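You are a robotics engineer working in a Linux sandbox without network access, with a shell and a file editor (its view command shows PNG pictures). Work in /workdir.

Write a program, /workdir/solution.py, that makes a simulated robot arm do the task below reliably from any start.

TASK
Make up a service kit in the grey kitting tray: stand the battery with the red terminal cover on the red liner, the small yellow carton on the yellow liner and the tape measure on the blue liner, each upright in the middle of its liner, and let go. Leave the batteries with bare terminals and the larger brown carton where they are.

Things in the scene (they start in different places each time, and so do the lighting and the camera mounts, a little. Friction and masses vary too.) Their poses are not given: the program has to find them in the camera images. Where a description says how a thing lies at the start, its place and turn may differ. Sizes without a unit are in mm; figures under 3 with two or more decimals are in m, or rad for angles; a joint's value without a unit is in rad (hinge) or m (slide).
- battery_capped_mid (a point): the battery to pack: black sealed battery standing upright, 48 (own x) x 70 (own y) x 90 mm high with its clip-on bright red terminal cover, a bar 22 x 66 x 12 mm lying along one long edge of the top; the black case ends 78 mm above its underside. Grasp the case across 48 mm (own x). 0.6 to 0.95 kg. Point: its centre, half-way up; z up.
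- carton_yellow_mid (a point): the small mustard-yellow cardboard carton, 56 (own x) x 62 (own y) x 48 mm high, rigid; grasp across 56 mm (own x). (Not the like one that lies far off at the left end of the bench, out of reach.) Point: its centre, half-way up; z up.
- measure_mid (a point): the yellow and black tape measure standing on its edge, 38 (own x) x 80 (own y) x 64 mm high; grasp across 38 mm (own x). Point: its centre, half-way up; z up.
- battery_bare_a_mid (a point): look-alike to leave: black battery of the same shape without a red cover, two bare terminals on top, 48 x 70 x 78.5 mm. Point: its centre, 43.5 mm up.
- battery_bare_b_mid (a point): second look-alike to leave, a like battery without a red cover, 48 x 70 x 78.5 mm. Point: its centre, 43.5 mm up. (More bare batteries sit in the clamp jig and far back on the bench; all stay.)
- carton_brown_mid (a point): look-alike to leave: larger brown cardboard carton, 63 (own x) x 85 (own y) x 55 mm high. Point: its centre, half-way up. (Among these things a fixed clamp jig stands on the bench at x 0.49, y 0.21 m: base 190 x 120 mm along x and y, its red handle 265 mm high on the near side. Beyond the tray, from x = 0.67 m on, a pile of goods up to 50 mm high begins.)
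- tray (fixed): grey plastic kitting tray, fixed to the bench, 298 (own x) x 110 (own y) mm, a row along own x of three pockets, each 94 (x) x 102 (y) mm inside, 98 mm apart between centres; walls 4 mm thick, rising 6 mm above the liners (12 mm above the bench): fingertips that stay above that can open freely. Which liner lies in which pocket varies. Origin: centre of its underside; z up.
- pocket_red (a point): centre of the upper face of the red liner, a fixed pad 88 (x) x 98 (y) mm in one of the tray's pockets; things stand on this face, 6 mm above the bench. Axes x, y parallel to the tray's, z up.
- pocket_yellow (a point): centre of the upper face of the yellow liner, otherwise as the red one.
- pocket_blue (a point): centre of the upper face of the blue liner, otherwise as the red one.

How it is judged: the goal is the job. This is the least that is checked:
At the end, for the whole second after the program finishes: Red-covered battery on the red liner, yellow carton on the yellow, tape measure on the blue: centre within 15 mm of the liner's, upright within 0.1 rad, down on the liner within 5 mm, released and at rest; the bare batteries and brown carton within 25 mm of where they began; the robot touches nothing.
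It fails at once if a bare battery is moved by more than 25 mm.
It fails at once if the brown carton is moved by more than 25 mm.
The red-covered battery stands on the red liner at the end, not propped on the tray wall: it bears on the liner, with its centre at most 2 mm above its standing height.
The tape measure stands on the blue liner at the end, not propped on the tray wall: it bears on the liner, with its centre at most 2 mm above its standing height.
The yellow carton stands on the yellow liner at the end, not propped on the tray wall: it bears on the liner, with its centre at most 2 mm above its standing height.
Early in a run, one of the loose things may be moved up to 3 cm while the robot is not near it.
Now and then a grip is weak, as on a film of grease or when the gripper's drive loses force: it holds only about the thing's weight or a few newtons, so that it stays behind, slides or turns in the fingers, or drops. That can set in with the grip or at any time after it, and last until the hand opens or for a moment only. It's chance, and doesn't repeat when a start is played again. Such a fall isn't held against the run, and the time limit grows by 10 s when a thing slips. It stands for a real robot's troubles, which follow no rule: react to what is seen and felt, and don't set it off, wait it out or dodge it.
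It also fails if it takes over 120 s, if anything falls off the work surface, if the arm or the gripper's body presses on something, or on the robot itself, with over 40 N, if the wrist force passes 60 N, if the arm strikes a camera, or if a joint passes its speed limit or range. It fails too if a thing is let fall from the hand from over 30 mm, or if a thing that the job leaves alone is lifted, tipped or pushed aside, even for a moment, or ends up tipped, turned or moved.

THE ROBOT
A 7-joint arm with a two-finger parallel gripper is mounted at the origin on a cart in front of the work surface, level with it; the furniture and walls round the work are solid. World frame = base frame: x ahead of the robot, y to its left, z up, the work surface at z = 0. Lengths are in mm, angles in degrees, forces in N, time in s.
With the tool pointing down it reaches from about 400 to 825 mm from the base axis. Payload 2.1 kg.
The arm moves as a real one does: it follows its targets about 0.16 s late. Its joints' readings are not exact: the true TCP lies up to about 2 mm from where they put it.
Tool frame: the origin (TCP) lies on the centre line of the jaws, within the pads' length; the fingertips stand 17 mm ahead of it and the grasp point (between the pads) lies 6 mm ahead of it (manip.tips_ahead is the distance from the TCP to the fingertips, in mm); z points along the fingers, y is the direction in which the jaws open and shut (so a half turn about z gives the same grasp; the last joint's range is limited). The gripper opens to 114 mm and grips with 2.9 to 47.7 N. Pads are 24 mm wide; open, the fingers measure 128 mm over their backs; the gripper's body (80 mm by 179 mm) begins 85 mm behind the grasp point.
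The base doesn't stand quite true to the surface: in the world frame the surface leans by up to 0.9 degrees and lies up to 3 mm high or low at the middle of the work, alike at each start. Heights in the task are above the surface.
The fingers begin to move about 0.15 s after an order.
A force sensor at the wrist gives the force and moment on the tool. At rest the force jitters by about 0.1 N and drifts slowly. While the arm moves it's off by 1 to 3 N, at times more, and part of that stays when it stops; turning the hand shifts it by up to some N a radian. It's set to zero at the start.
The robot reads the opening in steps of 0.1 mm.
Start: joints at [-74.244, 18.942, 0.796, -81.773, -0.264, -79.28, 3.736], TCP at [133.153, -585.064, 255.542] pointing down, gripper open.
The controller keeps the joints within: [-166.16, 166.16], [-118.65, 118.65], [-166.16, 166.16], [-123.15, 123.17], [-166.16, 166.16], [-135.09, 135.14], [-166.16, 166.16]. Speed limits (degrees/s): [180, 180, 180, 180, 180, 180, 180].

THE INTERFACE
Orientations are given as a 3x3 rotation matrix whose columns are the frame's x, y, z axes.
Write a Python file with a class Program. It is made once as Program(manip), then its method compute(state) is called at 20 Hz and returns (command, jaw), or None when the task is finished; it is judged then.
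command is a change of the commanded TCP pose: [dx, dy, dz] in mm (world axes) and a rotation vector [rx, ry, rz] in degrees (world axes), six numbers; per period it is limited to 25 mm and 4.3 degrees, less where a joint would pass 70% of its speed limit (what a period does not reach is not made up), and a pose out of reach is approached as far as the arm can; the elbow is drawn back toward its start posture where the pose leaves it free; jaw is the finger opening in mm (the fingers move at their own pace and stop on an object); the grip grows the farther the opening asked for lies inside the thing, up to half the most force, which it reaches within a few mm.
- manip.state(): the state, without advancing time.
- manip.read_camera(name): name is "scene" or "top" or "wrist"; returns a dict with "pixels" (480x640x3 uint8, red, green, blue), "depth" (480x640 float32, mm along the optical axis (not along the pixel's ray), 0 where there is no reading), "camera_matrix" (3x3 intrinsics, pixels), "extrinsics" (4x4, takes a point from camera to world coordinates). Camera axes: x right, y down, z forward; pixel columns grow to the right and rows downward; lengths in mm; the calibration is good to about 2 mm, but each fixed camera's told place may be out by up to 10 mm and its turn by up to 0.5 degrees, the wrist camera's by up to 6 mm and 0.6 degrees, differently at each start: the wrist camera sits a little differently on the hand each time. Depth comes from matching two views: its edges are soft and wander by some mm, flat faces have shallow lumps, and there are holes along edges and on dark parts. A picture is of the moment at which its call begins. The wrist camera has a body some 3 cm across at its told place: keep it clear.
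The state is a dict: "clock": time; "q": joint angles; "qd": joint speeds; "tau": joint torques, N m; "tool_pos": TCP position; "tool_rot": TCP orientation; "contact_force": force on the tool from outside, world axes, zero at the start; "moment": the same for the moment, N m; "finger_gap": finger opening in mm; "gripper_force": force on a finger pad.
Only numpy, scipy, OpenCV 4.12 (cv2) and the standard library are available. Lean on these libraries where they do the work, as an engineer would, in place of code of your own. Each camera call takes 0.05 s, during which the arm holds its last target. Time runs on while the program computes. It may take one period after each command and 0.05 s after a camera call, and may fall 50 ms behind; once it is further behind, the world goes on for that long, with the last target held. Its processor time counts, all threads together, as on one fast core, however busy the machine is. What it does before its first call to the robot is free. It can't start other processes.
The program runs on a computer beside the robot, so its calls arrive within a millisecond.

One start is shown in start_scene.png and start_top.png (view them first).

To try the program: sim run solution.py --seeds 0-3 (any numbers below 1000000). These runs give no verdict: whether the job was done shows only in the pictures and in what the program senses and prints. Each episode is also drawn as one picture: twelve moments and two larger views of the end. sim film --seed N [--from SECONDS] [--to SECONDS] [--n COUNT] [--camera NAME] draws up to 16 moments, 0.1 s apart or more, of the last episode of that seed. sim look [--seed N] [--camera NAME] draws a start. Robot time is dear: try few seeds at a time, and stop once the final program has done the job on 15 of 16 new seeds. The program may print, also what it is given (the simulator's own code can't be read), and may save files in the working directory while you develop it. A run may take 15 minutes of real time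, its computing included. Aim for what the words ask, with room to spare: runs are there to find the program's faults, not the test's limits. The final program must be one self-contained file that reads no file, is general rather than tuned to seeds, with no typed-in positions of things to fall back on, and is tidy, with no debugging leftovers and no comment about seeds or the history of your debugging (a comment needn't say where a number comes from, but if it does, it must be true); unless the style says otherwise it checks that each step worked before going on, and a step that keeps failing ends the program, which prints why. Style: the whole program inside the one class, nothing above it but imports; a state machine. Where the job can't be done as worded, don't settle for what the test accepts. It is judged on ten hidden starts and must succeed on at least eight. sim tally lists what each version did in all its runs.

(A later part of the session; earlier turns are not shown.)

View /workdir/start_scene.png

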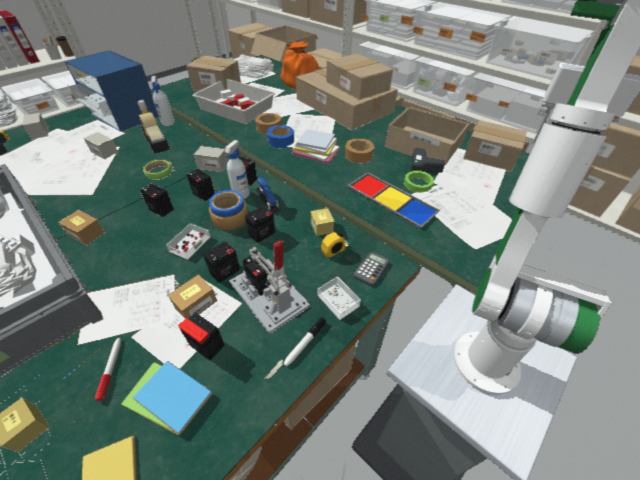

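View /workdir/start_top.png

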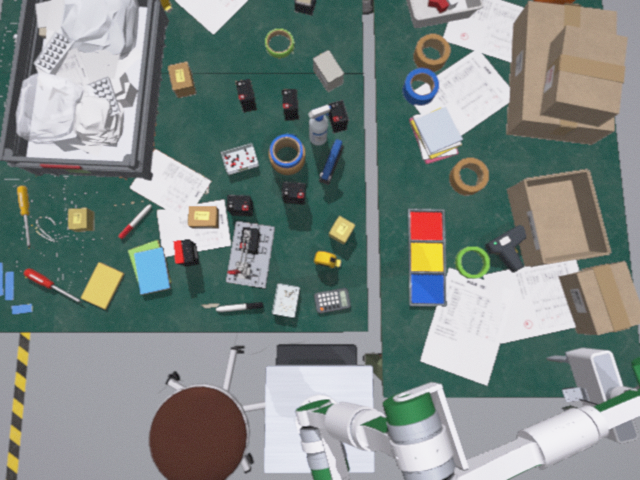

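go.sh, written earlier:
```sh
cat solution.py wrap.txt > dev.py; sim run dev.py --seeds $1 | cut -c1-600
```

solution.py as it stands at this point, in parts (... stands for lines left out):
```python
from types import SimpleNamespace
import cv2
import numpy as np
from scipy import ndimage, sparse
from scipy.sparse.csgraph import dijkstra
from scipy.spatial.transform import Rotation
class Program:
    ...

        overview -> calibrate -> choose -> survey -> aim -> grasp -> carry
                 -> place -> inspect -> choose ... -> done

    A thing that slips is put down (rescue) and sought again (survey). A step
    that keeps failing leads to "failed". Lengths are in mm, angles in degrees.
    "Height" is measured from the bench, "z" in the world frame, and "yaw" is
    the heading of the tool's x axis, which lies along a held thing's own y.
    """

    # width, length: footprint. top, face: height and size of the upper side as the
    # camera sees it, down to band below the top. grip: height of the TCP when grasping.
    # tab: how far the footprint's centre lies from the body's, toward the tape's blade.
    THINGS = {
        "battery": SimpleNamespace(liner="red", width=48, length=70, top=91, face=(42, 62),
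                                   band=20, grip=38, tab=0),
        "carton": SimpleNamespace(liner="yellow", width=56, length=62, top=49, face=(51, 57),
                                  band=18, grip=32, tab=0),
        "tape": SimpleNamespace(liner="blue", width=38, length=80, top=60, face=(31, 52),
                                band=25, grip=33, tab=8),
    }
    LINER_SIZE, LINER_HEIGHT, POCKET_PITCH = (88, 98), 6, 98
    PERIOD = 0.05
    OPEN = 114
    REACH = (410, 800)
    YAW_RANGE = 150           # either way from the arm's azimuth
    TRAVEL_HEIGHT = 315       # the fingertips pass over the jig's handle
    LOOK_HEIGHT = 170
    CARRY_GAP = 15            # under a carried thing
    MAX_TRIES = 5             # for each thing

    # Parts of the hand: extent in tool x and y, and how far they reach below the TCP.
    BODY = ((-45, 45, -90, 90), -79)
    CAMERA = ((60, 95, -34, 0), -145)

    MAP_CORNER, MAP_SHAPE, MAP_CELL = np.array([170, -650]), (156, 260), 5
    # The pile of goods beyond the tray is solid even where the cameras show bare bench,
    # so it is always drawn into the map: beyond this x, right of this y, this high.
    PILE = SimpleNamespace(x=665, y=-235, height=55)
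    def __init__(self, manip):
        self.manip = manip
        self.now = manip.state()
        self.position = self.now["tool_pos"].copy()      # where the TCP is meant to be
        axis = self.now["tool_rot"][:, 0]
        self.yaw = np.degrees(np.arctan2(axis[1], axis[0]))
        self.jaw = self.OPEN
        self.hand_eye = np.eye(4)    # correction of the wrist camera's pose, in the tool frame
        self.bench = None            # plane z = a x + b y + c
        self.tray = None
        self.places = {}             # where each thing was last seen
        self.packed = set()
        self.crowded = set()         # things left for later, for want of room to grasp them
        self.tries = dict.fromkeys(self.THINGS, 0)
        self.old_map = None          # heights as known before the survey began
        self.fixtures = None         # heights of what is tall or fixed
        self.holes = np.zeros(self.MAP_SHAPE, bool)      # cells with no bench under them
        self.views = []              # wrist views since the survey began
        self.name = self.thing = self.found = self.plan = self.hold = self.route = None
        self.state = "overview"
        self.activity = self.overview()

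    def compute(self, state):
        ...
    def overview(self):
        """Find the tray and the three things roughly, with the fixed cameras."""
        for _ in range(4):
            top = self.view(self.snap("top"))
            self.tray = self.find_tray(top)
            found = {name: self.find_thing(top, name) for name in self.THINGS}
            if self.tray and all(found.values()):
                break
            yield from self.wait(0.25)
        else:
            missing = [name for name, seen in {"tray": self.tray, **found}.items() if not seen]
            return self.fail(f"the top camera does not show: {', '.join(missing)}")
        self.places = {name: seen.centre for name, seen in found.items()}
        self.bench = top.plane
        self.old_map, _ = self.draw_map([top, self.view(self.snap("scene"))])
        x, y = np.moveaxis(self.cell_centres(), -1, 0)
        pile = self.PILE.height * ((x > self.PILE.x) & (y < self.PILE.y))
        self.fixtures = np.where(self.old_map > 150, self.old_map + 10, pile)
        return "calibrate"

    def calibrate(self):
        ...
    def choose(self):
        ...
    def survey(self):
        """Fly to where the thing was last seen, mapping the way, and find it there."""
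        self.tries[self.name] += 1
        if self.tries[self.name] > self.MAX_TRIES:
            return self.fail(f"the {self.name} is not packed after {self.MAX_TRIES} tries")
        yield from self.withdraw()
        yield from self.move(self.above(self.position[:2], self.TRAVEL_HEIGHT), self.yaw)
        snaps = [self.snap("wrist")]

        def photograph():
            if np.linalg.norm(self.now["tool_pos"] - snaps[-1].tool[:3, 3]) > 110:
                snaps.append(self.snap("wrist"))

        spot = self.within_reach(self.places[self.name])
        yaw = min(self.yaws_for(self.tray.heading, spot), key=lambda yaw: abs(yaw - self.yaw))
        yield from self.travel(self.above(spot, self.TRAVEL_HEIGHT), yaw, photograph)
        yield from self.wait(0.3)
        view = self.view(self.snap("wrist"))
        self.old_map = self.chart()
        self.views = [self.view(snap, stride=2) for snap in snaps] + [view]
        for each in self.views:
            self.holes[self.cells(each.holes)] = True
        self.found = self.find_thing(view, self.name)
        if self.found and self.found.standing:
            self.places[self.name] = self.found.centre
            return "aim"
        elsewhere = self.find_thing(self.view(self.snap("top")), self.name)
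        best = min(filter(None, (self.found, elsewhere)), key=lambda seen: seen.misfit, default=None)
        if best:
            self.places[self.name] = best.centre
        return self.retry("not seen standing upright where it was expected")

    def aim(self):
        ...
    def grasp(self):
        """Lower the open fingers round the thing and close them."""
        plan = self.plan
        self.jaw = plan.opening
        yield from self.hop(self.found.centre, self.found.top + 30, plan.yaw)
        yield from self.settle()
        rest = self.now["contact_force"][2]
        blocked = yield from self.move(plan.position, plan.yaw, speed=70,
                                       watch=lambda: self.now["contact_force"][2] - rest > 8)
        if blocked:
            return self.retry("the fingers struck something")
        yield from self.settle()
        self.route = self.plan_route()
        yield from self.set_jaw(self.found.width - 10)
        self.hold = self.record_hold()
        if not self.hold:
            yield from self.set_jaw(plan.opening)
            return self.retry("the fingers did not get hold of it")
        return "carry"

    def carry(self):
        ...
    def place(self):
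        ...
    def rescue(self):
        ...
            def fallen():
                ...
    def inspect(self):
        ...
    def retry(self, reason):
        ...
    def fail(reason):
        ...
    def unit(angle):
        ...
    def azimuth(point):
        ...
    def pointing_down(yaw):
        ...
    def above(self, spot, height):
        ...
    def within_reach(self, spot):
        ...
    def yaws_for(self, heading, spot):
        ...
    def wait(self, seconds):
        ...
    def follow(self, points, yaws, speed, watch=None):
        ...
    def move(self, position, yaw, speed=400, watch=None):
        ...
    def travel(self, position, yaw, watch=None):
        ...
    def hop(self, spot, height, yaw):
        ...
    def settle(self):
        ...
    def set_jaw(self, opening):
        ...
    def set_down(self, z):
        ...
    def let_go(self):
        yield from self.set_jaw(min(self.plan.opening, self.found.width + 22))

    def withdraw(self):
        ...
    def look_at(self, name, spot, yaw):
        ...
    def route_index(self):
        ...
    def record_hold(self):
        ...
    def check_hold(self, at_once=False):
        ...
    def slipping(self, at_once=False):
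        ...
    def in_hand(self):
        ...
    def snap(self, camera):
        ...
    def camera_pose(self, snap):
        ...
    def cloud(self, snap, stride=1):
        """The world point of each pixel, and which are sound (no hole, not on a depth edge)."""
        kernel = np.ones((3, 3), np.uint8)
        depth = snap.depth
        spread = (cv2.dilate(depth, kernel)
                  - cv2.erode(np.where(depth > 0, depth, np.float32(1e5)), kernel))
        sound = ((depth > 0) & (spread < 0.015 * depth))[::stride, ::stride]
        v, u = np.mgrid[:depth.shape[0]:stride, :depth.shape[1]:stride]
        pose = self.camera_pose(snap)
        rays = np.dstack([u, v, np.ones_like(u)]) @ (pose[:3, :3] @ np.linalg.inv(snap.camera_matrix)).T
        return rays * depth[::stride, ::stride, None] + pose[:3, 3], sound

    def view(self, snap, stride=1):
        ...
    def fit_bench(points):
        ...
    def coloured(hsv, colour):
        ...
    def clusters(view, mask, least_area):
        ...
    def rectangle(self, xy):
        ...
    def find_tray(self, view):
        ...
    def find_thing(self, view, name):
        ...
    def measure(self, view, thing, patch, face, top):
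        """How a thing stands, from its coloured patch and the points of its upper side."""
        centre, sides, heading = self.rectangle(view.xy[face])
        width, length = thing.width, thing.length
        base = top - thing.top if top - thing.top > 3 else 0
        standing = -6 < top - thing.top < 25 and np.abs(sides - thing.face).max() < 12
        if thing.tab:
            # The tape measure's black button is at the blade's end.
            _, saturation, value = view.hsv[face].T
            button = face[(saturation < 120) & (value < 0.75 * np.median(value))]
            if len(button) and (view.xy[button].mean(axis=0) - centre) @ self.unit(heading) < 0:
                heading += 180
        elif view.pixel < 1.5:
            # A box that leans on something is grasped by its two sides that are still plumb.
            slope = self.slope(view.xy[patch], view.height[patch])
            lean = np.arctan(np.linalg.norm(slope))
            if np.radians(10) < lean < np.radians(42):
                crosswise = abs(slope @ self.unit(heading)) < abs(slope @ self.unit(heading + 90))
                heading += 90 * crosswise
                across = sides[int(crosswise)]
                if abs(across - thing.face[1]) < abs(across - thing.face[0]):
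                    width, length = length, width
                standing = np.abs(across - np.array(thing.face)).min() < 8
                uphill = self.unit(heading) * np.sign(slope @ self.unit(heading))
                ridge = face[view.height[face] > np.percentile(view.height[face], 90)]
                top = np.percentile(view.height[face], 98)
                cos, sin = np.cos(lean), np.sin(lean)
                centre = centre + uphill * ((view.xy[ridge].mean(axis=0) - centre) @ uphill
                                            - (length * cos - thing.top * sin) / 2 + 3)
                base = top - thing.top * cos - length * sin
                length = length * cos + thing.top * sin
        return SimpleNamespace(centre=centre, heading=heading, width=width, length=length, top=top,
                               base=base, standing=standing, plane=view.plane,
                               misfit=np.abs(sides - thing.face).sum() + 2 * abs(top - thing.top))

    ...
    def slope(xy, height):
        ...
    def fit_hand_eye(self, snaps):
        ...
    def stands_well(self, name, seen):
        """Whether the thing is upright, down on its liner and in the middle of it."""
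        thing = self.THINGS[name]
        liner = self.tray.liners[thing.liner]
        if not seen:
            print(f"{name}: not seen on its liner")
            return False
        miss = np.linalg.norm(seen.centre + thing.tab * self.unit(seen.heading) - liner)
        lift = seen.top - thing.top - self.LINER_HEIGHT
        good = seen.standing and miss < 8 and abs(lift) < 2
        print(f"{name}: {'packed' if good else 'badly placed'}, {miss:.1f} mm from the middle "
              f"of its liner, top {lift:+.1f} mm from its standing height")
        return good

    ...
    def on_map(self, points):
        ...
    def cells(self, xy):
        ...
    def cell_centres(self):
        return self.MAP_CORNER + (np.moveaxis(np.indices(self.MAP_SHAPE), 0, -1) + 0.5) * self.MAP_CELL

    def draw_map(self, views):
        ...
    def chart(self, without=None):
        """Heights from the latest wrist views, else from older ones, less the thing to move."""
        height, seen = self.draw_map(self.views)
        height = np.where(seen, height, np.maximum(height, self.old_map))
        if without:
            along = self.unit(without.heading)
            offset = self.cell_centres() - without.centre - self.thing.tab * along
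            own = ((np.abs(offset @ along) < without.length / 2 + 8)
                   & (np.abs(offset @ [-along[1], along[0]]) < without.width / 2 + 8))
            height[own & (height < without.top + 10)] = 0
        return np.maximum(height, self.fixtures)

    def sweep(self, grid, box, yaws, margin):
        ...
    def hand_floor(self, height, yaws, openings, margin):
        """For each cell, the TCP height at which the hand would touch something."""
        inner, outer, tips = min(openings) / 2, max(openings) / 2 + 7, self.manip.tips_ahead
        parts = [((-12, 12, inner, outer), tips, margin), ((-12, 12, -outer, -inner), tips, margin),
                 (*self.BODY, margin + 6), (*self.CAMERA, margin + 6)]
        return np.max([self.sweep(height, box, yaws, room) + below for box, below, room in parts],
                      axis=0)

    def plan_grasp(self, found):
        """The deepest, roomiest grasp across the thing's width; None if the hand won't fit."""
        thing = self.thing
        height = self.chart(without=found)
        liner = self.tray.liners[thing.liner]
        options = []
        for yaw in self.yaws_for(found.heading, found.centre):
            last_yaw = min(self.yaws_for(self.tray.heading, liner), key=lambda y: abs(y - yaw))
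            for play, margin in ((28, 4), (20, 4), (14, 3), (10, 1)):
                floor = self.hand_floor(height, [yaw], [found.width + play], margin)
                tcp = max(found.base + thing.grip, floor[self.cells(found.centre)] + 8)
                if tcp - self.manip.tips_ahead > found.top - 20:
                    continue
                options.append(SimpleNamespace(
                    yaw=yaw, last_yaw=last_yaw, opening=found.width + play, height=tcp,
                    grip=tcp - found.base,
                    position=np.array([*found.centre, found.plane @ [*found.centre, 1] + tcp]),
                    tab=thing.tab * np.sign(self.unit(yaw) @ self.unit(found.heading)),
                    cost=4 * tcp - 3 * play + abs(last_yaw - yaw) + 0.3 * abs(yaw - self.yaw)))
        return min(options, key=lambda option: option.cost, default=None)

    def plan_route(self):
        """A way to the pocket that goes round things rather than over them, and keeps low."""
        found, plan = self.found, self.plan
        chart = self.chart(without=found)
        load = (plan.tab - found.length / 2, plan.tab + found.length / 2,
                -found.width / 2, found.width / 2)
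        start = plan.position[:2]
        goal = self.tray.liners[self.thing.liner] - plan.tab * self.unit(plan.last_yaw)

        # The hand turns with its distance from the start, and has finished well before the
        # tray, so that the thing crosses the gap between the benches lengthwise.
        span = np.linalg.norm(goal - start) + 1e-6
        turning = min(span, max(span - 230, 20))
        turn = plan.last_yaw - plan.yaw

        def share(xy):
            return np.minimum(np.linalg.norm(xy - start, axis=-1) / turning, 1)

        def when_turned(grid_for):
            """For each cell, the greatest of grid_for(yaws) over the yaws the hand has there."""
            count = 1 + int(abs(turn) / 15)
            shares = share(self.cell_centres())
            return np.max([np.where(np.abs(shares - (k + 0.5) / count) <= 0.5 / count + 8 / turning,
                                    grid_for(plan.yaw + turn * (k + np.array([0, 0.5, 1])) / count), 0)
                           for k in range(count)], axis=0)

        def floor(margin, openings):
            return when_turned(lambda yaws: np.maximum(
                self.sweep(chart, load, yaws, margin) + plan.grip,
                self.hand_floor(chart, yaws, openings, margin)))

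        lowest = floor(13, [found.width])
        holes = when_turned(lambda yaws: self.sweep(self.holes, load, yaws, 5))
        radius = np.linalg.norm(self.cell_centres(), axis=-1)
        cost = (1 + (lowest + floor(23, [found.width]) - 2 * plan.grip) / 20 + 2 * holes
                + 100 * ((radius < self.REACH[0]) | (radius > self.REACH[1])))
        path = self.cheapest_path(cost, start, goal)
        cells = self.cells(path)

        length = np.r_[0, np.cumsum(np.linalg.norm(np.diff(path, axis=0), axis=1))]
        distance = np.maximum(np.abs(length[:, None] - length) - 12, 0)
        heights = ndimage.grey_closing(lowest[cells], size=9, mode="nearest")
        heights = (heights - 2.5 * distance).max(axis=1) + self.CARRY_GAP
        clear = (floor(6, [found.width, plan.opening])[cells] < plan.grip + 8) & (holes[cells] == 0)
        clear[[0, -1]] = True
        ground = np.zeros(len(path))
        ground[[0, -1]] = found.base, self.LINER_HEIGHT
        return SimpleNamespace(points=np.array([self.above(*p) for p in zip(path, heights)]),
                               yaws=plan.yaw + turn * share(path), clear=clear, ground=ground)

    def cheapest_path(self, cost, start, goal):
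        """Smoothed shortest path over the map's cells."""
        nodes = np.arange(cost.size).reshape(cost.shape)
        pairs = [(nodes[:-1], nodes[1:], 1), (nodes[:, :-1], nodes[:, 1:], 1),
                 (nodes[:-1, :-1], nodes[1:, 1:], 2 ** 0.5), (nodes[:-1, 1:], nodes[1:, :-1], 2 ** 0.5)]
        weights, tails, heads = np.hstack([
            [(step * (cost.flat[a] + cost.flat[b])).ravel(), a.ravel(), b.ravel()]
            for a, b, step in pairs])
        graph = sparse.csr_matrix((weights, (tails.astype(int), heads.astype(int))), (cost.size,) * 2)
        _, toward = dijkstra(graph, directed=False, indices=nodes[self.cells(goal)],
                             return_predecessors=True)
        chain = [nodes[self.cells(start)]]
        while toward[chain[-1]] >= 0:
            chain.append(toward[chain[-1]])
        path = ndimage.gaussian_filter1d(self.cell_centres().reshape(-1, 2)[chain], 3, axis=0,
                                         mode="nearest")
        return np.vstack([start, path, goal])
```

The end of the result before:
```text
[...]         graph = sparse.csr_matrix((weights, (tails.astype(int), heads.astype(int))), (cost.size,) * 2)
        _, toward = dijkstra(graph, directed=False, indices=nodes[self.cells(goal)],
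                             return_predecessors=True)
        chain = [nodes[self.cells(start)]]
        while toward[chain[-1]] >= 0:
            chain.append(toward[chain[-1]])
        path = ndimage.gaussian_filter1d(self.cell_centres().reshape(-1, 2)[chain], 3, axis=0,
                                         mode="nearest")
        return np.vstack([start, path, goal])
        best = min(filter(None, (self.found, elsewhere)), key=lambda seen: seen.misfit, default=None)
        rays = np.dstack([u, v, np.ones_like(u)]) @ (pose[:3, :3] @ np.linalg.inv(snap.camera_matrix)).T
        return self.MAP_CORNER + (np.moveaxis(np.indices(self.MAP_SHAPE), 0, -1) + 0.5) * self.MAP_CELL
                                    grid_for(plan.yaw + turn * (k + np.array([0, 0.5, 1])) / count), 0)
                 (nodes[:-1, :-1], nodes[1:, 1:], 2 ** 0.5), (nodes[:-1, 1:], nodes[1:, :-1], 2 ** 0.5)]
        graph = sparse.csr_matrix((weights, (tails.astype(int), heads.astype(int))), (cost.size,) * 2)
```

```bash
cd /workdir; python3 - <<'E'
s=open('solution.py').read()
def rep(a,b,n=1):
    global s
    assert s.count(a)==n,(s.count(a),a)
    s=s.replace(a,b)
rep('''        x, y = np.moveaxis(self.cell_centres(), -1, 0)
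        pile = self.PILE.height * ((x > self.PILE.x) & (y < self.PILE.y))
        self.fixtures = np.where(self.old_map > 150, self.old_map + 10, pile)
''','''        self.tall_map = np.where(self.old_map > 150, self.old_map + 10, 0)
''')
rep('self.fixtures = None         # heights of what is tall or fixed','self.tall_map = None         # tall things, as the fixed cameras saw them')
rep('''        height = np.where(seen, height, np.maximum(height, self.old_map))
''','''        tall = np.where(ndimage.maximum_filter(height, 9) > self.tall_map - 20, 0, self.tall_map)
        height = np.where(seen, height, np.maximum(height, self.old_map))
''')
rep('''        return np.maximum(height, self.fixtures)
''','''        x, y = np.moveaxis(self.cell_centres(), -1, 0)
        pile = self.PILE.height * ((x > self.PILE.x) & (y < self.PILE.y))
        return np.max([height, tall, pile], axis=0)
''')
rep('''        best = min(filter(None, (self.found, elsewhere)), key=lambda seen: seen.misfit, default=None)
        if best:
            self.places[self.name] = best.centre
''','''        sightings = [seen for seen in (self.found, elsewhere) if seen]
        if sightings:
            self.places[self.name] = min(sightings, key=lambda seen: seen.misfit).centre
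''')
rep('''        rays = np.dstack([u, v, np.ones_like(u)]) @ (pose[:3, :3] @ np.linalg.inv(snap.camera_matrix)).T
''','''        to_world = pose[:3, :3] @ np.linalg.inv(snap.camera_matrix)
        rays = np.dstack([u, v, np.ones_like(u)]) @ to_world.T
''')
rep('''        return self.MAP_CORNER + (np.moveaxis(np.indices(self.MAP_SHAPE), 0, -1) + 0.5) * self.MAP_CELL
''','''        cells = np.moveaxis(np.indices(self.MAP_SHAPE), 0, -1)
        return self.MAP_CORNER + (cells + 0.5) * self.MAP_CELL
''')
rep('''            return np.max([np.where(np.abs(shares - (k + 0.5) / count) <= 0.5 / count + 8 / turning,
                                    grid_for(plan.yaw + turn * (k + np.array([0, 0.5, 1])) / count), 0)
                           for k in range(count)], axis=0)
''','''            grid = np.zeros(self.MAP_SHAPE)
            for k in range(count):
                part = (k + np.array([0, 0.5, 1])) / count
                ring = np.abs(shares - part[1]) <= 0.5 / count + 8 / turning
                grid = np.maximum(grid, ring * grid_for(plan.yaw + turn * part))
            return grid
''')
rep('''                 (nodes[:-1, :-1], nodes[1:, 1:], 2 ** 0.5), (nodes[:-1, 1:], nodes[1:, :-1], 2 ** 0.5)]
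''','''                 (nodes[:-1, :-1], nodes[1:, 1:], 2 ** 0.5),
                 (nodes[:-1, 1:], nodes[1:, :-1], 2 ** 0.5)]
''')
rep('''(weights, (tails.astype(int), heads.astype(int))), (cost.size,) * 2)
''','''(weights, (tails.astype(int), heads.astype(int))),
                                  shape=(cost.size, cost.size))
''')
rep('''        """How a thing stands, from its coloured patch and the points of its upper side."""
''','''        """How a thing stands, from its coloured patch and the points of its upper side.

        heading runs along its length, width is what the jaws span, base is the height of
        its lowest point, and standing is False if it has toppled or is the wrong size.
        """
''')
rep('''        elif view.pixel < 1.5:
''','''        elif view.pixel < 1.5:       # close enough to tell a lean
''')
rep('''        self.name = self.thing = self.found = self.plan = self.hold = self.route = None
''','''        self.name = self.thing = None                    # the thing being packed
        self.found = self.plan = None                    # how it stands, how to grasp it
        self.hold = self.route = None                    # how it sits in the hand, its way
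''')
open('solution.py','w').write(s)
E
awk 'length>100' solution.py; rm -rf d/r1*; sim run solution.py --seeds 100-103
```

```text
seed 100: ran (54.01 s, 1.86 s of it while the program computed)
  peaks (forces smoothed over 0.04 s; joint_speed as a share of its limit): {'wrist_N': 8.18, 'joint_speed': 0.45}
  printed:
    battery: packed, 0.9 mm from the middle of its liner, top +0.5 mm from its standing height
    carton: packed, 1.8 mm from the middle of its liner, top -0.1 mm from its standing height
    tape: no room for the hand
    tape: no room for the hand
    tape: no room for the hand
    tape: no room for the hand
    tape: no room for the hand
    Stopped: the tape is not packed after 5 tries.
seed 101: ran (81.28 s, 1.93 s of it while the program computed)
  peaks (forces smoothed over 0.04 s; joint_speed as a share of its limit): {'wrist_N': 8.57, 'joint_speed': 0.44}
  printed:
    tape: the grip is failing, putting it down
    tape: the grip is failing, putting it down
    tape: packed, 0.3 mm from the middle of its liner, top +0.0 mm from its standing height
    battery: packed, 1.3 mm from the middle of its liner, top +0.1 mm from its standing height
    carton: packed, 0.9 mm from the middle of its liner, top -0.4 mm from its standing height
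    battery: packed, 1.4 mm from the middle of its liner, top -0.0 mm from its standing height
    tape: packed, 0.6 mm from the middle of its liner, top -0.0 mm from its standing height
seed 102: ran (64.91 s, 1.31 s of it while the program computed)
  peaks (forces smoothed over 0.04 s; joint_speed as a share of its limit): {'wrist_N': 9.45, 'joint_speed': 0.44}
  printed:
    tape: packed, 0.9 mm from the middle of its liner, top +0.5 mm from its standing height
    battery: packed, 1.6 mm from the middle of its liner, top +0.8 mm from its standing height
    carton: packed, 1.0 mm from the middle of its liner, top +0.0 mm from its standing height
    battery: packed, 1.1 mm from the middle of its liner, top +0.8 mm from its standing height
    tape: packed, 1.4 mm from the middle of its liner, top +0.4 mm from its standing height
seed 103: ran (61.32 s, 1.27 s of it while the program computed)
  peaks (forces smoothed over 0.04 s; joint_speed as a share of its limit): {'wrist_N': 10.47, 'joint_speed': 0.45}
  printed:
    carton: packed, 1.2 mm from the middle of its liner, top -0.0 mm from its standing height
    battery: packed, 0.7 mm from the middle of its liner, top +0.8 mm from its standing height
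    tape: packed, 0.3 mm from the middle of its liner, top +0.4 mm from its standing height
    battery: packed, 0.9 mm from the middle of its liner, top +0.8 mm from its standing height
    carton: packed, 1.0 mm from the middle of its liner, top -0.1 mm from its standing height
seed 100 drawn, picture: /workdir/pics/film_33_100.png
seed 101 drawn, picture: /workdir/pics/film_33_101.png
seed 102 drawn, picture: /workdir/pics/film_33_102.png
seed 103 drawn, picture: /workdir/pics/film_33_103.png
4 run
```

View /workdir/pics/film_33_100.png

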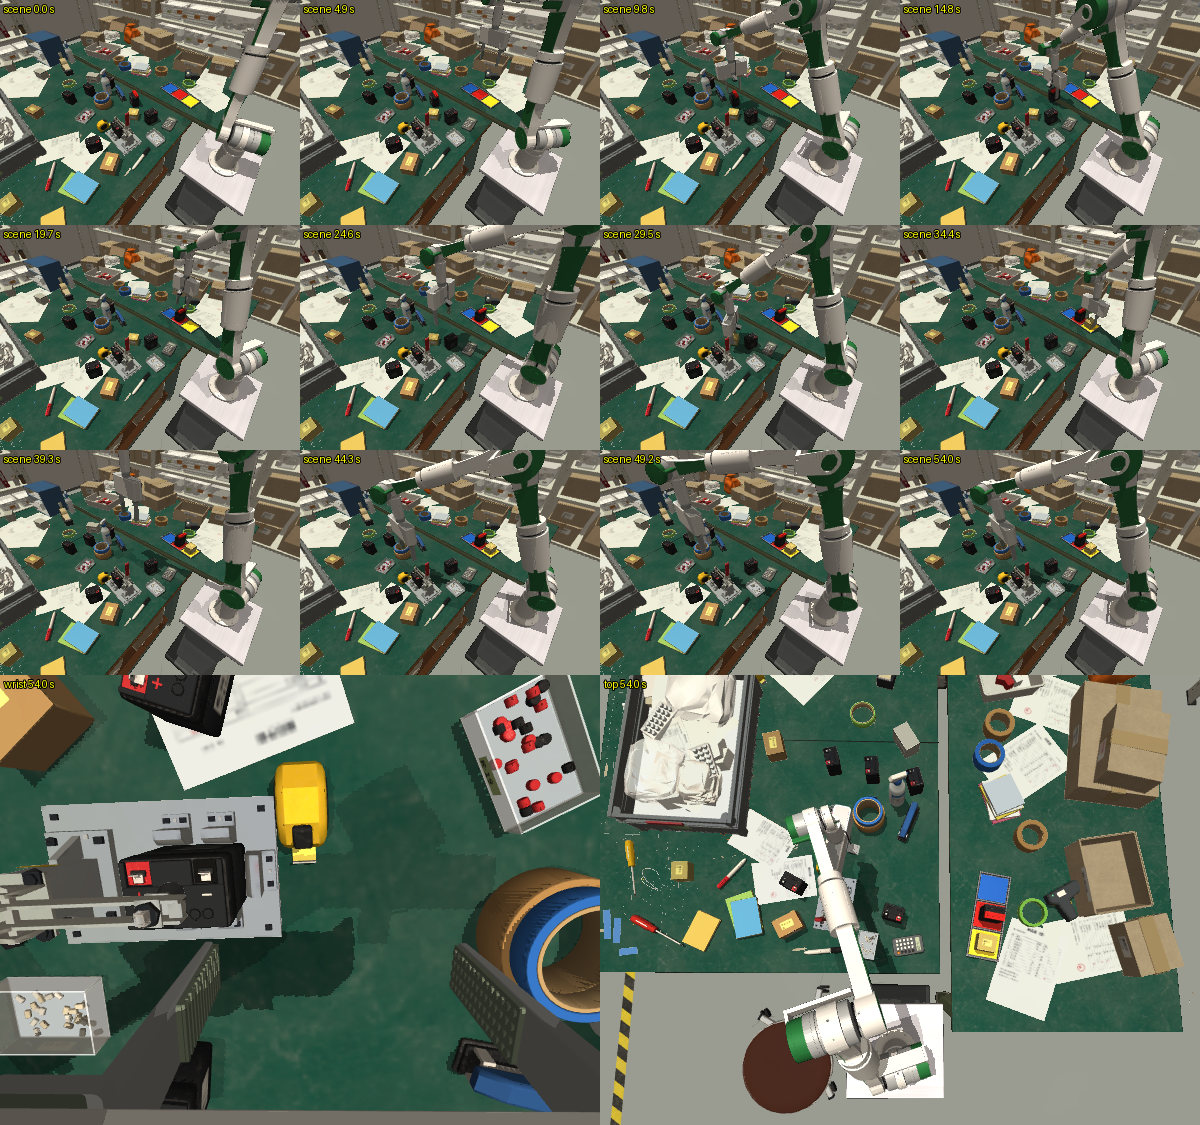

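```bash
cd /workdir; python3 - <<'E'
s=open('solution.py').read()
def rep(a,b,n=1):
    global s
    assert s.count(a)==n,(s.count(a),a)
    s=s.replace(a,b)
rep('BODY = ((-45, 45, -90, 90), -79)','BODY = ((-41, 41, -90, 90), -79)')
a=s.index('    def plan_grasp');b=s.index('        # The hand turns with')
s=s[:a]+'''    def plan_grasp(self, found):
        """The deepest, roomiest, most central grasp; None if the hand does not fit anywhere.

        The jaws span the thing's width, or its length if nothing else has room.
        """
        height = self.chart(without=found)
        options = self.grasp_options(found, height, 0)
        if not options and not found.leaning:
            options = self.grasp_options(found, height, 90)
        return min(options, key=lambda option: option.cost, default=None)

    def grasp_options(self, found, height, twist):
        """The grasps that have room, with the hand turned by twist from the thing's heading."""
        thing = self.thing
        size = np.array([found.width, found.length] if twist else [found.length, found.width])
        width = found.length - 2 * thing.tab if twist else found.width
        middle = found.centre + thing.tab * self.unit(found.heading)
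        last_yaws = self.yaws_for(self.tray.heading + twist, self.tray.liners[thing.liner])
        options = []
        for yaw in self.yaws_for(found.heading + twist, found.centre):
            last_yaw = last_yaws[np.abs(last_yaws - yaw).argmin()]
            for play, margin in ((28, 4), (20, 4), (14, 3), (10, 1)):
                floor = self.hand_floor(height, [yaw], [width + play], margin)
                for shift in np.array([0, -1, 1, -2, 2]) * min(8, size[0] / 8):
                    spot = found.centre + shift * self.unit(yaw)
                    tcp = max(found.base + thing.grip, floor[self.cells(spot)] + 8)
                    if tcp - self.manip.tips_ahead > found.top - 20:
                        continue
                    options.append(SimpleNamespace(
                        position=np.array([*spot, found.plane @ [*spot, 1] + tcp]), yaw=yaw,
                        last_yaw=last_yaw, width=width, opening=width + play, height=tcp,
                        grip=tcp - found.base, size=size,
                        # the middle of the thing's footprint, in the tool frame
                        middle=self.pointing_down(yaw).inv().apply([*(middle - spot), 0]),
                        cost=(4 * tcp - 3 * play + 6 * abs(shift) + abs(last_yaw - yaw)
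                              + 0.3 * abs(yaw - self.yaw))))
        return options

    def plan_route(self):
        """A way to the pocket that goes round things rather than over them, and keeps low."""
        found, plan = self.found, self.plan
        chart = self.chart(without=found)
        load = (plan.middle[:2, None] + np.outer(plan.size, [-0.5, 0.5])).ravel()
        start = plan.position[:2]
        goal = (self.tray.liners[self.thing.liner]
                - self.pointing_down(plan.last_yaw).apply(plan.middle)[:2])

'''+s[b:]
s=s.replace('[found.width])','[plan.width])').replace('[found.width, plan.opening]','[plan.width, plan.opening]').replace('self.found.width','self.plan.width')
rep('self.set_jaw(self.plan.width - 10)','self.set_jaw(plan.width - 10)')
rep('self.hop(self.found.centre, self.found.top + 30','self.hop(plan.position[:2], self.found.top + 30')
rep('''        width, length = thing.width, thing.length
''','''        width, length, leaning = thing.width, thing.length, False
''')
rep('''            if np.radians(10) < lean < np.radians(42):
''','''            leaning = np.radians(10) < lean < np.radians(42)
            if leaning:
''')
rep('standing=standing, plane','standing=standing, leaning=leaning, plane')
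rep('good = seen.standing and miss','good = seen.standing and not seen.leaning and miss')
rep('''the heading of the tool's x axis, which lies along a held thing's own y.''','''the heading of the tool's x axis, which lies square to the jaws' travel.''')
rep('''heading runs along its length, width is what the jaws span, base is the height of
        its lowest point, and standing is False if it has toppled or is the wrong size.''','''heading runs along its length, base is the height of its lowest point, and
        standing is False if it has toppled or is the wrong size.''')
open('solution.py','w').write(s)
E
grep -n "\.width" solution.py; sed -i "s/'top %.1f maxz/s.plan.middle.round(),'top %.1f maxz/" wrap.txt
cat solution.py wrap.txt > dev2.py; cat >> dev2.py <<'E'
_Q=Program
class Program(_Q):
    def grasp_options(s,f,h,t): return _Q.grasp_options(s,f,h,t) if t else []
E
sh go.sh 100; sim run dev2.py --seeds 102 | cut -c1-500
```

```text
199:        yield from self.set_jaw(plan.width - 10)
380:        yield from self.set_jaw(min(self.plan.opening, self.plan.width + 22))
406:        if abs(self.now["finger_gap"] - self.plan.width) > 7.5 or self.now["gripper_force"] < 12:
412:        mask = (sound & (np.abs(x) < 25) & (np.abs(y) < self.plan.width / 2 - 7)
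589:        width, length, leaning = thing.width, thing.length, False
699:                   & (np.abs(offset @ [-along[1], along[0]]) < without.width / 2 + 8))
738:        size = np.array([found.width, found.length] if twist else [found.length, found.width])
739:        width = found.length - 2 * thing.tab if twist else found.width
796:        lowest = floor(13, [plan.width])
799:        cost = (1 + (lowest + floor(23, [plan.width]) - 2 * plan.grip) / 20 + 2 * holes
808:        clear = (floor(6, [plan.width, plan.opening])[cells] < plan.grip + 8) & (holes[cells] == 0)
seed 100: ran (70.11 s, 1.56 s of it while the program computed)
  peaks (forces smoothed over 0.04 s; joint_speed as a share of its limit): {'wrist_N': 8.49, 'joint_speed': 0.45}
  printed:
    d/r154590393
       plan yaw -26->-101 open 76 h 38 [638. -38.] [0. 0. 0.] top 91.8 maxz 67
       down dz -1.3 peak 13.8 gap 47.9 shift 1.0
    battery: packed, 1.4 mm from the middle of its liner, top +0.6 mm from its standing height
       plan yaw 29->79 open 84 h 32 [557.  55.] [0. 0. 0.] top 49.3 maxz 60
       down dz -1.1 peak 9.7 gap 55.6 shift 1.0
    carton: packed, 1.9 mm from the middle of its liner, top -0.1 mm from its standing height
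       plan yaw 83->79 open 52 h 43 [610. 246.] [-24.   0.   0.] top 60.6 maxz 100
       SLIP t=49.3 [626.  36.  59.] shift 4.8 sag 1.4 gap 38.2/38.2 force 23.9/23.8
    tape: the grip is failing, putting it down
       down dz -3.2 peak 7.2 gap 38.2 shift 4.8
       plan yaw 80->79 open 66 h 33 [623.  21.] [-8. -0. -0.] top 60.6 maxz 64
       down dz 1.2 peak 6.9 gap 38.2 shift 1.1
    tape: packed, 0.7 mm from the middle of its liner, top +0.3 mm from its standing height
    battery: packed, 1.9 mm from the middle of its liner, top +0.6 mm from its standing height
    carton: packed, 1.9 mm from the middle of its liner, top -0.1 mm from its standing height
    calibrate@0.0 choose@4.7 survey@4.9 aim@6.8 grasp@8.9 carry@12.6 place@16.1 inspect@18.9 choose@20.9 survey@21.0 aim@22.9 grasp@25.4 carry@29.5 place@32.7 inspect@35.3 choose@37.4 survey@37.5 aim@40.5 grasp@41.8 carry@46.5 rescue@49.3 survey@51.8 aim@53.7 grasp@55.0 carry@58.0 place@61.0 inspect@64.7 choose@68.7 done@68.8
    [ 3.9 -0.8  0. ] [  9.8 -13.8  -7.9]
seed 100 drawn, picture: /workdir/pics/film_34_100.png
1 run
seed 102: ran (47.32 s, 1.22 s of it while the program computed)
  peaks (forces smoothed over 0.04 s; joint_speed as a share of its limit): {'wrist_N': 2.71, 'joint_speed': 0.44}
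  printed:
    d/r156054086
       plan yaw 0->-5 open 92 h 33 [611. -58.] [0. 8. 0.] top 60.7 maxz 69
    tape: the fingers did not get hold of it
       plan yaw 2->-5 open 92 h 33 [610. -48.] [0. 8. 0.] top 60.8 maxz 69
    tape: the fingers did not get hold of it
       plan yaw 1->-5 open 92 h 33 [608. -39.] [0. 8. 0.] top 60.7 maxz 69
    tape: the fingers did not get hold of it
       plan yaw 2->-5 open 92 h 33 [608. -31.] [0. 8. 0.] top 60.7 maxz 69
    tape: the fingers did not get hold of it
       plan yaw 3->-5 open 92 h 33 [606. -22.] [-0.  8.  0.] top 60.7 maxz 69
    tape: the fingers did not get hold of it
    Stopped: the tape is not packed after 5 tries.
    calibrate@0.0 choose@4.8 survey@5.0 aim@6.9 grasp@8.8 survey@12.5 aim@15.7 grasp@17.5 survey@20.9 aim@24.1 grasp@25.9 survey@29.3 aim@32.5 grasp@34.3 survey@37.7 aim@40.9 grasp@42.6 failed@46.0
    [-2.3 -0.3  0. ] [  9.7 -13.8 -14.8]
seed 102 drawn, picture: /workdir/pics/film_35_102.png
1 run
```

```bash
cd /workdir; awk '$1>11.3 && $1<12.3' d/r156054086/log.txt | cut -c1-170;  awk '$1>45.8 && $1<49.6' d/r154590393/log.txt | awk 'NR%2'| cut -c1-170; awk '$1>61 && $1<64.7' d/r154590393/log.txt | awk 'NR%4==0'| cut -c1-170
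```

```text
11.31 grasp [610.7 -58.   25.6] 0 [611.6 -59.6  29.6] F [ 0.  -0.6  1.7] M [-0.21 -0.01 -0.02] g 92.1 0.6 sh 0.0 0.0 q7 -1.7 -0
11.36 grasp [610.7 -58.   25.6] 0 [611.5 -60.3  27.9] F [ 0.1 -0.8  1.5] M [-0.22 -0.02 -0.  ] g 92.1 0.7 sh 0.0 0.0 q7 -1.7 -0
11.41 grasp [610.7 -58.   25.6] 0 [611.5 -60.7  26.8] F [ 0.2 -1.1  0.6] M [-0.2  0.  -0. ] g 92.1 0.4 sh 0.0 0.0 q7 -1.7 -0
11.46 grasp [610.7 -58.   25.6] 0 [611.4 -60.2  25.9] F [ 0.3 -0.6  0.5] M [-0.2  -0.04  0.  ] g 92.1 0.4 sh 0.0 0.0 q7 -1.8 -1
11.51 grasp [610.7 -58.   25.6] 0 [611.2 -58.4  25.3] F [ 0.3 -0.7  0.6] M [-0.13 -0.02  0.  ] g 92.1 0.3 sh 0.0 0.0 q7 -1.8 0
11.56 grasp [610.7 -58.   25.6] 0 [611.1 -57.8  25. ] F [ 0.1 -0.8  0.3] M [-0.16  0.   -0.  ] g 92.1 0.3 sh 0.0 0.0 q7 -1.8 -3
11.61 grasp [610.7 -58.   25.6] 0 [611.1 -57.7  24.9] F [ 0.3 -0.2 -0.2] M [ 0.   -0.01 -0.  ] g 92.1 0.0 sh 0.0 0.0 q7 -1.8 -0
11.66 grasp [610.7 -58.   25.6] 0 [611.1 -57.7  24.9] F [ 0.2 -0.4  0.3] M [-0.08 -0.01  0.  ] g 92.1 0.2 sh 0.0 0.0 q7 -1.8 3
11.71 grasp [610.7 -58.   25.6] 0 [611.1 -57.7  24.8] F [ 0.  -0.5  0.1] M [-0.05  0.01 -0.  ] g 92.1 0.1 sh 0.0 0.0 q7 -1.8 0
11.76 grasp [610.7 -58.   25.6] 0 [611.1 -57.7  24.8] F [ 0.  -0.6  0. ] M [-0.04  0.02 -0.  ] g 92.1 0.1 sh 0.0 0.0 q7 -1.8 -0
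11.81 grasp [610.7 -58.   25.6] 0 [611.2 -58.   24.8] F [ 0.4 -1.1 -0.1] M [-0.08 -0.03 -0.  ] g 89.1 0.2 sh 0.0 0.0 q7 -1.8 -1
11.86 grasp [610.7 -58.   25.6] 0 [611.2 -57.9  24.8] F [-0.1 -0.4 -0.2] M [-0.06 -0.02 -0.  ] g 83.6 0.1 sh 0.0 0.0 q7 -1.8 -1
11.91 grasp [610.7 -58.   25.6] 0 [611.2 -57.7  24.8] F [ 0.2 -0.  -0.1] M [-0.02  0.01 -0.01] g 79.2 23.9 sh 0.0 0.0 q7 -1.9 0
11.96 grasp [610.7 -58.   25.6] 0 [611.2 -57.7  24.8] F [ 0.2 -0.2 -0.4] M [-0.08  0.   -0.01] g 79.1 23.8 sh 0.0 0.0 q7 -1.9 -0
12.01 grasp [610.7 -58.   25.6] 0 [611.2 -57.7  24.8] F [ 0.1 -0.3 -0.2] M [-0.09  0.   -0.01] g 79.1 23.8 sh 0.0 0.0 q7 -1.9 0
12.06 grasp [610.7 -58.   25.6] 0 [611.2 -57.6  24.8] F [ 0.2 -0.3 -0.3] M [-0.05  0.   -0.  ] g 79.1 23.8 sh 0.0 0.0 q7 -1.9 -0
12.11 grasp [610.7 -58.   25.6] 0 [611.2 -57.7  24.8] F [ 0.1 -0.1 -0.2] M [-0.04 -0.01 -0.  ] g 79.1 23.8 sh 0.0 0.0 q7 -1.9 -0
12.16 grasp [610.7 -58.   25.6] 0 [611.2 -57.7  24.8] F [ 0.2 -0.3 -0.3] M [-0.02 -0.02 -0.  ] g 79.1 23.8 sh 0.0 0.0 q7 -1.9 -0
12.21 grasp [610.7 -58.   25.6] 0 [611.2 -57.7  24.8] F [ 0.2 -0.3 -0.1] M [ 0.01 -0.02 -0.01] g 82.1 0.0 sh 0.0 0.0 q7 -1.8 -0
12.26 grasp [610.7 -58.   25.6] 0 [611.2 -57.8  24.8] F [-0.1 -0.2 -0. ] M [ 0.01  0.01 -0.01] g 87.4 0.0 sh 0.0 0.0 q7 -1.8 -0
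45.83 grasp [612.  261.9  38.3] 83 [612.  261.9  40.3] F [-0.4  3.6 -0.2] M [0.06 0.01 0.02] g 52.0 0.0 sh 1.0 0.0 q7 -54.9 -0
45.93 grasp [612.  261.9  38.3] 83 [612.1 261.9  38.9] F [-0.3  3.6 -0.2] M [ 0.07 -0.    0.02] g 52.0 0.0 sh 1.0 0.0 q7 -54.9 -0
46.03 grasp [612.  261.9  38.3] 83 [612.2 261.9  38.6] F [-0.3  3.7 -0. ] M [0.07 0.01 0.02] g 52.0 0.0 sh 1.0 0.0 q7 -54.9 -0
46.18 grasp [612.  261.9  38.3] 83 [612.1 261.9  38.4] F [-0.2  3.8  0. ] M [0.07 0.   0.02] g 52.0 0.0 sh 1.0 0.0 q7 -55.0 -0
46.28 grasp [612.  261.9  38.3] 83 [612.1 261.9  38.3] F [-0.4  3.7  0.2] M [0.07 0.01 0.03] g 52.0 0.0 sh 1.0 0.0 q7 -55.0 -0
46.38 grasp [612.  261.9  38.3] 83 [612.  261.8  38.2] F [-0.2  3.8  0.4] M [0.07 0.   0.02] g 43.7 0.0 sh 1.0 0.0 q7 -55.0 -0
46.48 grasp [612.  261.9  38.3] 83 [611.8 261.8  38.2] F [-0.3  3.9  0.7] M [0.08 0.   0.02] g 38.2 23.8 sh 1.0 0.0 q7 -55.1 -0
46.63 carry [612.  261.9  42. ] 83 [611.8 261.8  38.2] F [-0.4  3.8  0.9] M [ 0.08 -0.02  0.03] g 38.2 23.8 sh 0.0 0.0 q7 -55.1 -0
46.73 carry [612.  261.9  50.8] 83 [611.8 261.8  38.2] F [0.5 4.1 0.3] M [ 0.15 -0.16  0.02] g 38.2 23.8 sh 1.0 0.0 q7 -55.1 -3
46.88 carry [612.  261.9  64.5] 83 [608.8 260.7  39.4] F [-0.5  3.2 -2.9] M [0.11 0.01 0.02] g 38.2 23.8 sh 1.0 0.0 q7 -55.3 0
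47.03 carry [612.  261.9  79.5] 83 [610.7 261.3  54.4] F [ 0.2  4.5 -0.9] M [ 0.11 -0.01  0.03] g 38.2 23.8 sh 1.0 0.0 q7 -55.3 -0
47.13 carry [612.  261.9  92.6] 83 [611.3 261.6  65.5] F [-0.5  4.2 -3.1] M [0.11 0.02 0.03] g 38.2 23.8 sh 1.0 0.0 q7 -55.4 0
47.28 carry [612.  261.9  99.9] 83 [612.5 262.1  83.5] F [-0.5  3.6 -1.3] M [ 0.13 -0.05  0.02] g 38.2 23.8 sh 1.0 0.0 q7 -55.4 0
47.43 carry [613.9 262.5 100.4] 83 [612.4 262.   95.8] F [-0.8  4.4 -1.2] M [ 0.11 -0.01  0.03] g 38.2 23.8 sh 1.0 0.0 q7 -55.4 -0
47.53 carry [622.8 265.5  98.8] 83 [612.5 262.   99.3] F [-0.8  3.9 -2.1] M [0.1  0.01 0.02] g 38.2 23.8 sh 1.0 0.0 q7 -55.4 0
47.68 carry [630.6 268.5  83.1] 83 [615.8 263.3 103.2] F [-1.   2.4 -0.5] M [0.06 0.09 0.02] g 38.2 23.8 sh 1.0 0.0 q7 -55.3 4
47.83 carry [642.3 271.9  62.9] 83 [627.9 267.7  92.4] F [ 1.5  4.2 -2.6] M [ 0.2  -0.2   0.02] g 38.2 23.8 sh 1.0 0.0 q7 -55.0 -3
47.93 carry [662.4 266.3  57.5] 82 [632.1 269.1  80.8] F [-1.5  2.5 -1.3] M [ 0.01  0.19 -0.06] g 38.2 23.8 sh 1.0 0.0 q7 -54.8 1
48.08 carry [671.6 244.8  56.7] 82 [648.4 272.4  61.3] F [-0.4  4.  -2.7] M [0.11 0.02 0.01] g 38.2 23.8 sh 1.0 0.0 q7 -55.5 5
48.23 carry [672.4 220.8  57. ] 82 [666.  258.4  57.6] F [ 0.5  3.3 -2.6] M [ 0.01 -0.07  0.02] g 38.2 23.8 sh 1.0 0.0 q7 -56.9 -5
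48.33 carry [670.4 196.9  57.4] 82 [672.3 239.5  57.5] F [-1.   3.5 -0.2] M [0.13 0.05 0.01] g 38.2 23.8 sh 1.0 0.0 q7 -58.1 -3
48.48 carry [662.8 174.2  57.6] 82 [672.9 211.4  55.6] F [ 0.6  3.3 -2.7] M [ 0.04 -0.01  0.02] g 38.2 23.8 sh 1.0 0.0 q7 -59.9 -12
48.63 carry [656.7 151.   58.1] 82 [666.8 185.7  56.7] F [-0.2  2.5 -3.1] M [0.13 0.03 0.02] g 38.2 23.8 sh 1.0 0.0 q7 -62.0 -6
48.73 carry [651.6 127.6  58.4] 81 [661.3 169.8  57.3] F [-1.   3.  -3.5] M [0.15 0.01 0.02] g 38.2 23.8 sh 1.0 0.0 q7 -63.1 -12
48.88 carry [643.2 105.1  58.6] 81 [656.9 145.3  58.4] F [-0.1  2.7 -2.5] M [ 0.14 -0.02  0.02] g 38.2 23.8 sh 1.0 0.0 q7 -65.4 -14
49.03 carry [638.   81.8  58.9] 81 [647.8 115.6  58.8] F [-0.6  4.2 -3.1] M [-0.04 -0.02  0.02] g 38.2 23.8 sh 1.0 0.0 q7 -67.4 -10
49.13 carry [635.4  58.   59.2] 81 [641.4 100.6  58.8] F [-0.   6.  -2.3] M [0.14 0.01 0.02] g 38.2 23.8 sh 2.6 0.7 q7 -68.5 -7
49.28 carry [625.7  36.2  59.3] 80 [638.5  76.2  59.4] F [-0.3  3.1 -2.8] M [0.16 0.02 0.02] g 38.2 23.9 sh 2.6 0.7 q7 -70.6 -13
49.43 rescue [625.7  36.2  59.3] 80 [631.1  47.5  59.7] F [-0.4  3.6 -2.1] M [0.11 0.01 0.02] g 38.2 23.8 sh 4.8 1.4 q7 -73.1 -13
49.53 rescue [625.7  36.2  59.3] 80 [625.3  31.   59.8] F [-1.2  2.5 -0.6] M [-0.14  0.12  0.02] g 38.2 23.8 sh 4.8 1.4 q7 -73.3 16
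61.25 place [ 547.3 -331.2   53. ] 79 [ 548.1 -330.6   60.6] F [-0.7  3.8 -1.8] M [0.08 0.01 0.02] g 38.2 23.9 sh 1.1 0.0 q7 -108.1 0
61.50 place [ 547.3 -331.2   53. ] 79 [ 548.6 -331.2   54.2] F [ 0.4  4.  -2. ] M [ 0.08 -0.    0.02] g 38.2 23.9 sh 1.1 0.0 q7 -108.0 1
61.70 place [ 547.3 -331.2   53. ] 79 [ 547.9 -331.3   53.1] F [ 0.2  3.8 -2. ] M [ 0.08 -0.02  0.03] g 38.2 23.9 sh 1.1 0.0 q7 -107.9 1
61.90 place [ 547.3 -331.2   53. ] 79 [ 546.5 -331.1   51.9] F [-0.1  3.6 -2.1] M [ 0.07 -0.02  0.02] g 38.2 23.9 sh 1.1 0.0 q7 -107.8 1
62.10 place [ 547.3 -331.2   53. ] 79 [ 546.4 -330.8   51.6] F [ 0.1  3.9 -2. ] M [0.07 0.01 0.02] g 38.2 23.9 sh 1.1 0.0 q7 -107.7 0
62.30 place [ 547.3 -331.2   53. ] 79 [ 546.7 -330.9   52.2] F [ 0.5  3.7 -2.4] M [ 0.08 -0.    0.03] g 38.2 23.9 sh 1.1 0.0 q7 -107.6 0
62.50 place [ 547.3 -331.2   53. ] 79 [ 547.4 -331.3   54.6] F [ 0.1  3.5 -2.5] M [ 0.07 -0.    0.02] g 38.2 23.9 sh 1.1 0.0 q7 -107.5 0
62.75 place [ 547.3 -331.2   52.3] 79 [ 547.6 -331.3   55. ] F [ 0.1  3.7 -2.1] M [0.07 0.   0.02] g 38.2 23.9 sh 1.1 0.0 q7 -107.4 0
62.95 place [ 547.3 -331.2   49.9] 79 [ 547.7 -331.4   54.5] F [-0.3  3.7 -2.2] M [ 0.08 -0.01  0.02] g 38.2 23.9 sh 1.1 0.0 q7 -107.4 0
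63.15 place [ 547.3 -331.2   47.1] 79 [ 548.  -331.6   53.5] F [-0.1  3.8 -2. ] M [0.08 0.   0.02] g 38.2 23.9 sh 1.1 0.0 q7 -107.3 0
63.35 place [ 547.3 -331.2   44.3] 79 [ 548.1 -331.6   51.2] F [-0.1  3.9 -2.5] M [0.07 0.   0.02] g 38.2 23.9 sh 1.1 0.0 q7 -107.2 0
63.55 place [ 547.3 -331.2   41.5] 79 [ 547.8 -331.5   47. ] F [-0.4  3.4 -2.2] M [ 0.06 -0.01  0.02] g 38.2 23.9 sh 1.1 0.0 q7 -107.2 0
63.75 place [ 547.3 -331.2   38.7] 79 [ 547.7 -331.4   43.7] F [-0.2  4.  -2.3] M [ 0.07 -0.01  0.02] g 38.2 23.9 sh 1.1 0.0 q7 -107.1 0
63.95 place [ 547.3 -331.2   35.9] 79 [ 547.7 -331.3   41.1] F [-0.1  3.6  0.3] M [ 0.11 -0.01  0.03] g 38.2 23.8 sh 1.1 0.0 q7 -107.1 0
64.15 place [ 547.3 -331.2   41.1] 79 [ 547.6 -331.3   41. ] F [-0.   4.3  3.9] M [ 0.14 -0.05  0.02] g 38.2 23.8 sh 1.1 0.0 q7 -107.0 0
64.35 place [ 547.3 -331.2   41.1] 79 [ 546.9 -331.2   40.7] F [-0.3  3.6  0.4] M [0.07 0.01 0.02] g 46.5 0.0 sh 1.1 0.0 q7 -106.9 0
64.55 place [ 547.3 -331.2   41.1] 79 [ 547.5 -331.4   41.2] F [-0.6  3.9  0.3] M [0.07 0.01 0.02] g 59.6 0.0 sh 1.1 0.0 q7 -106.9 0
```

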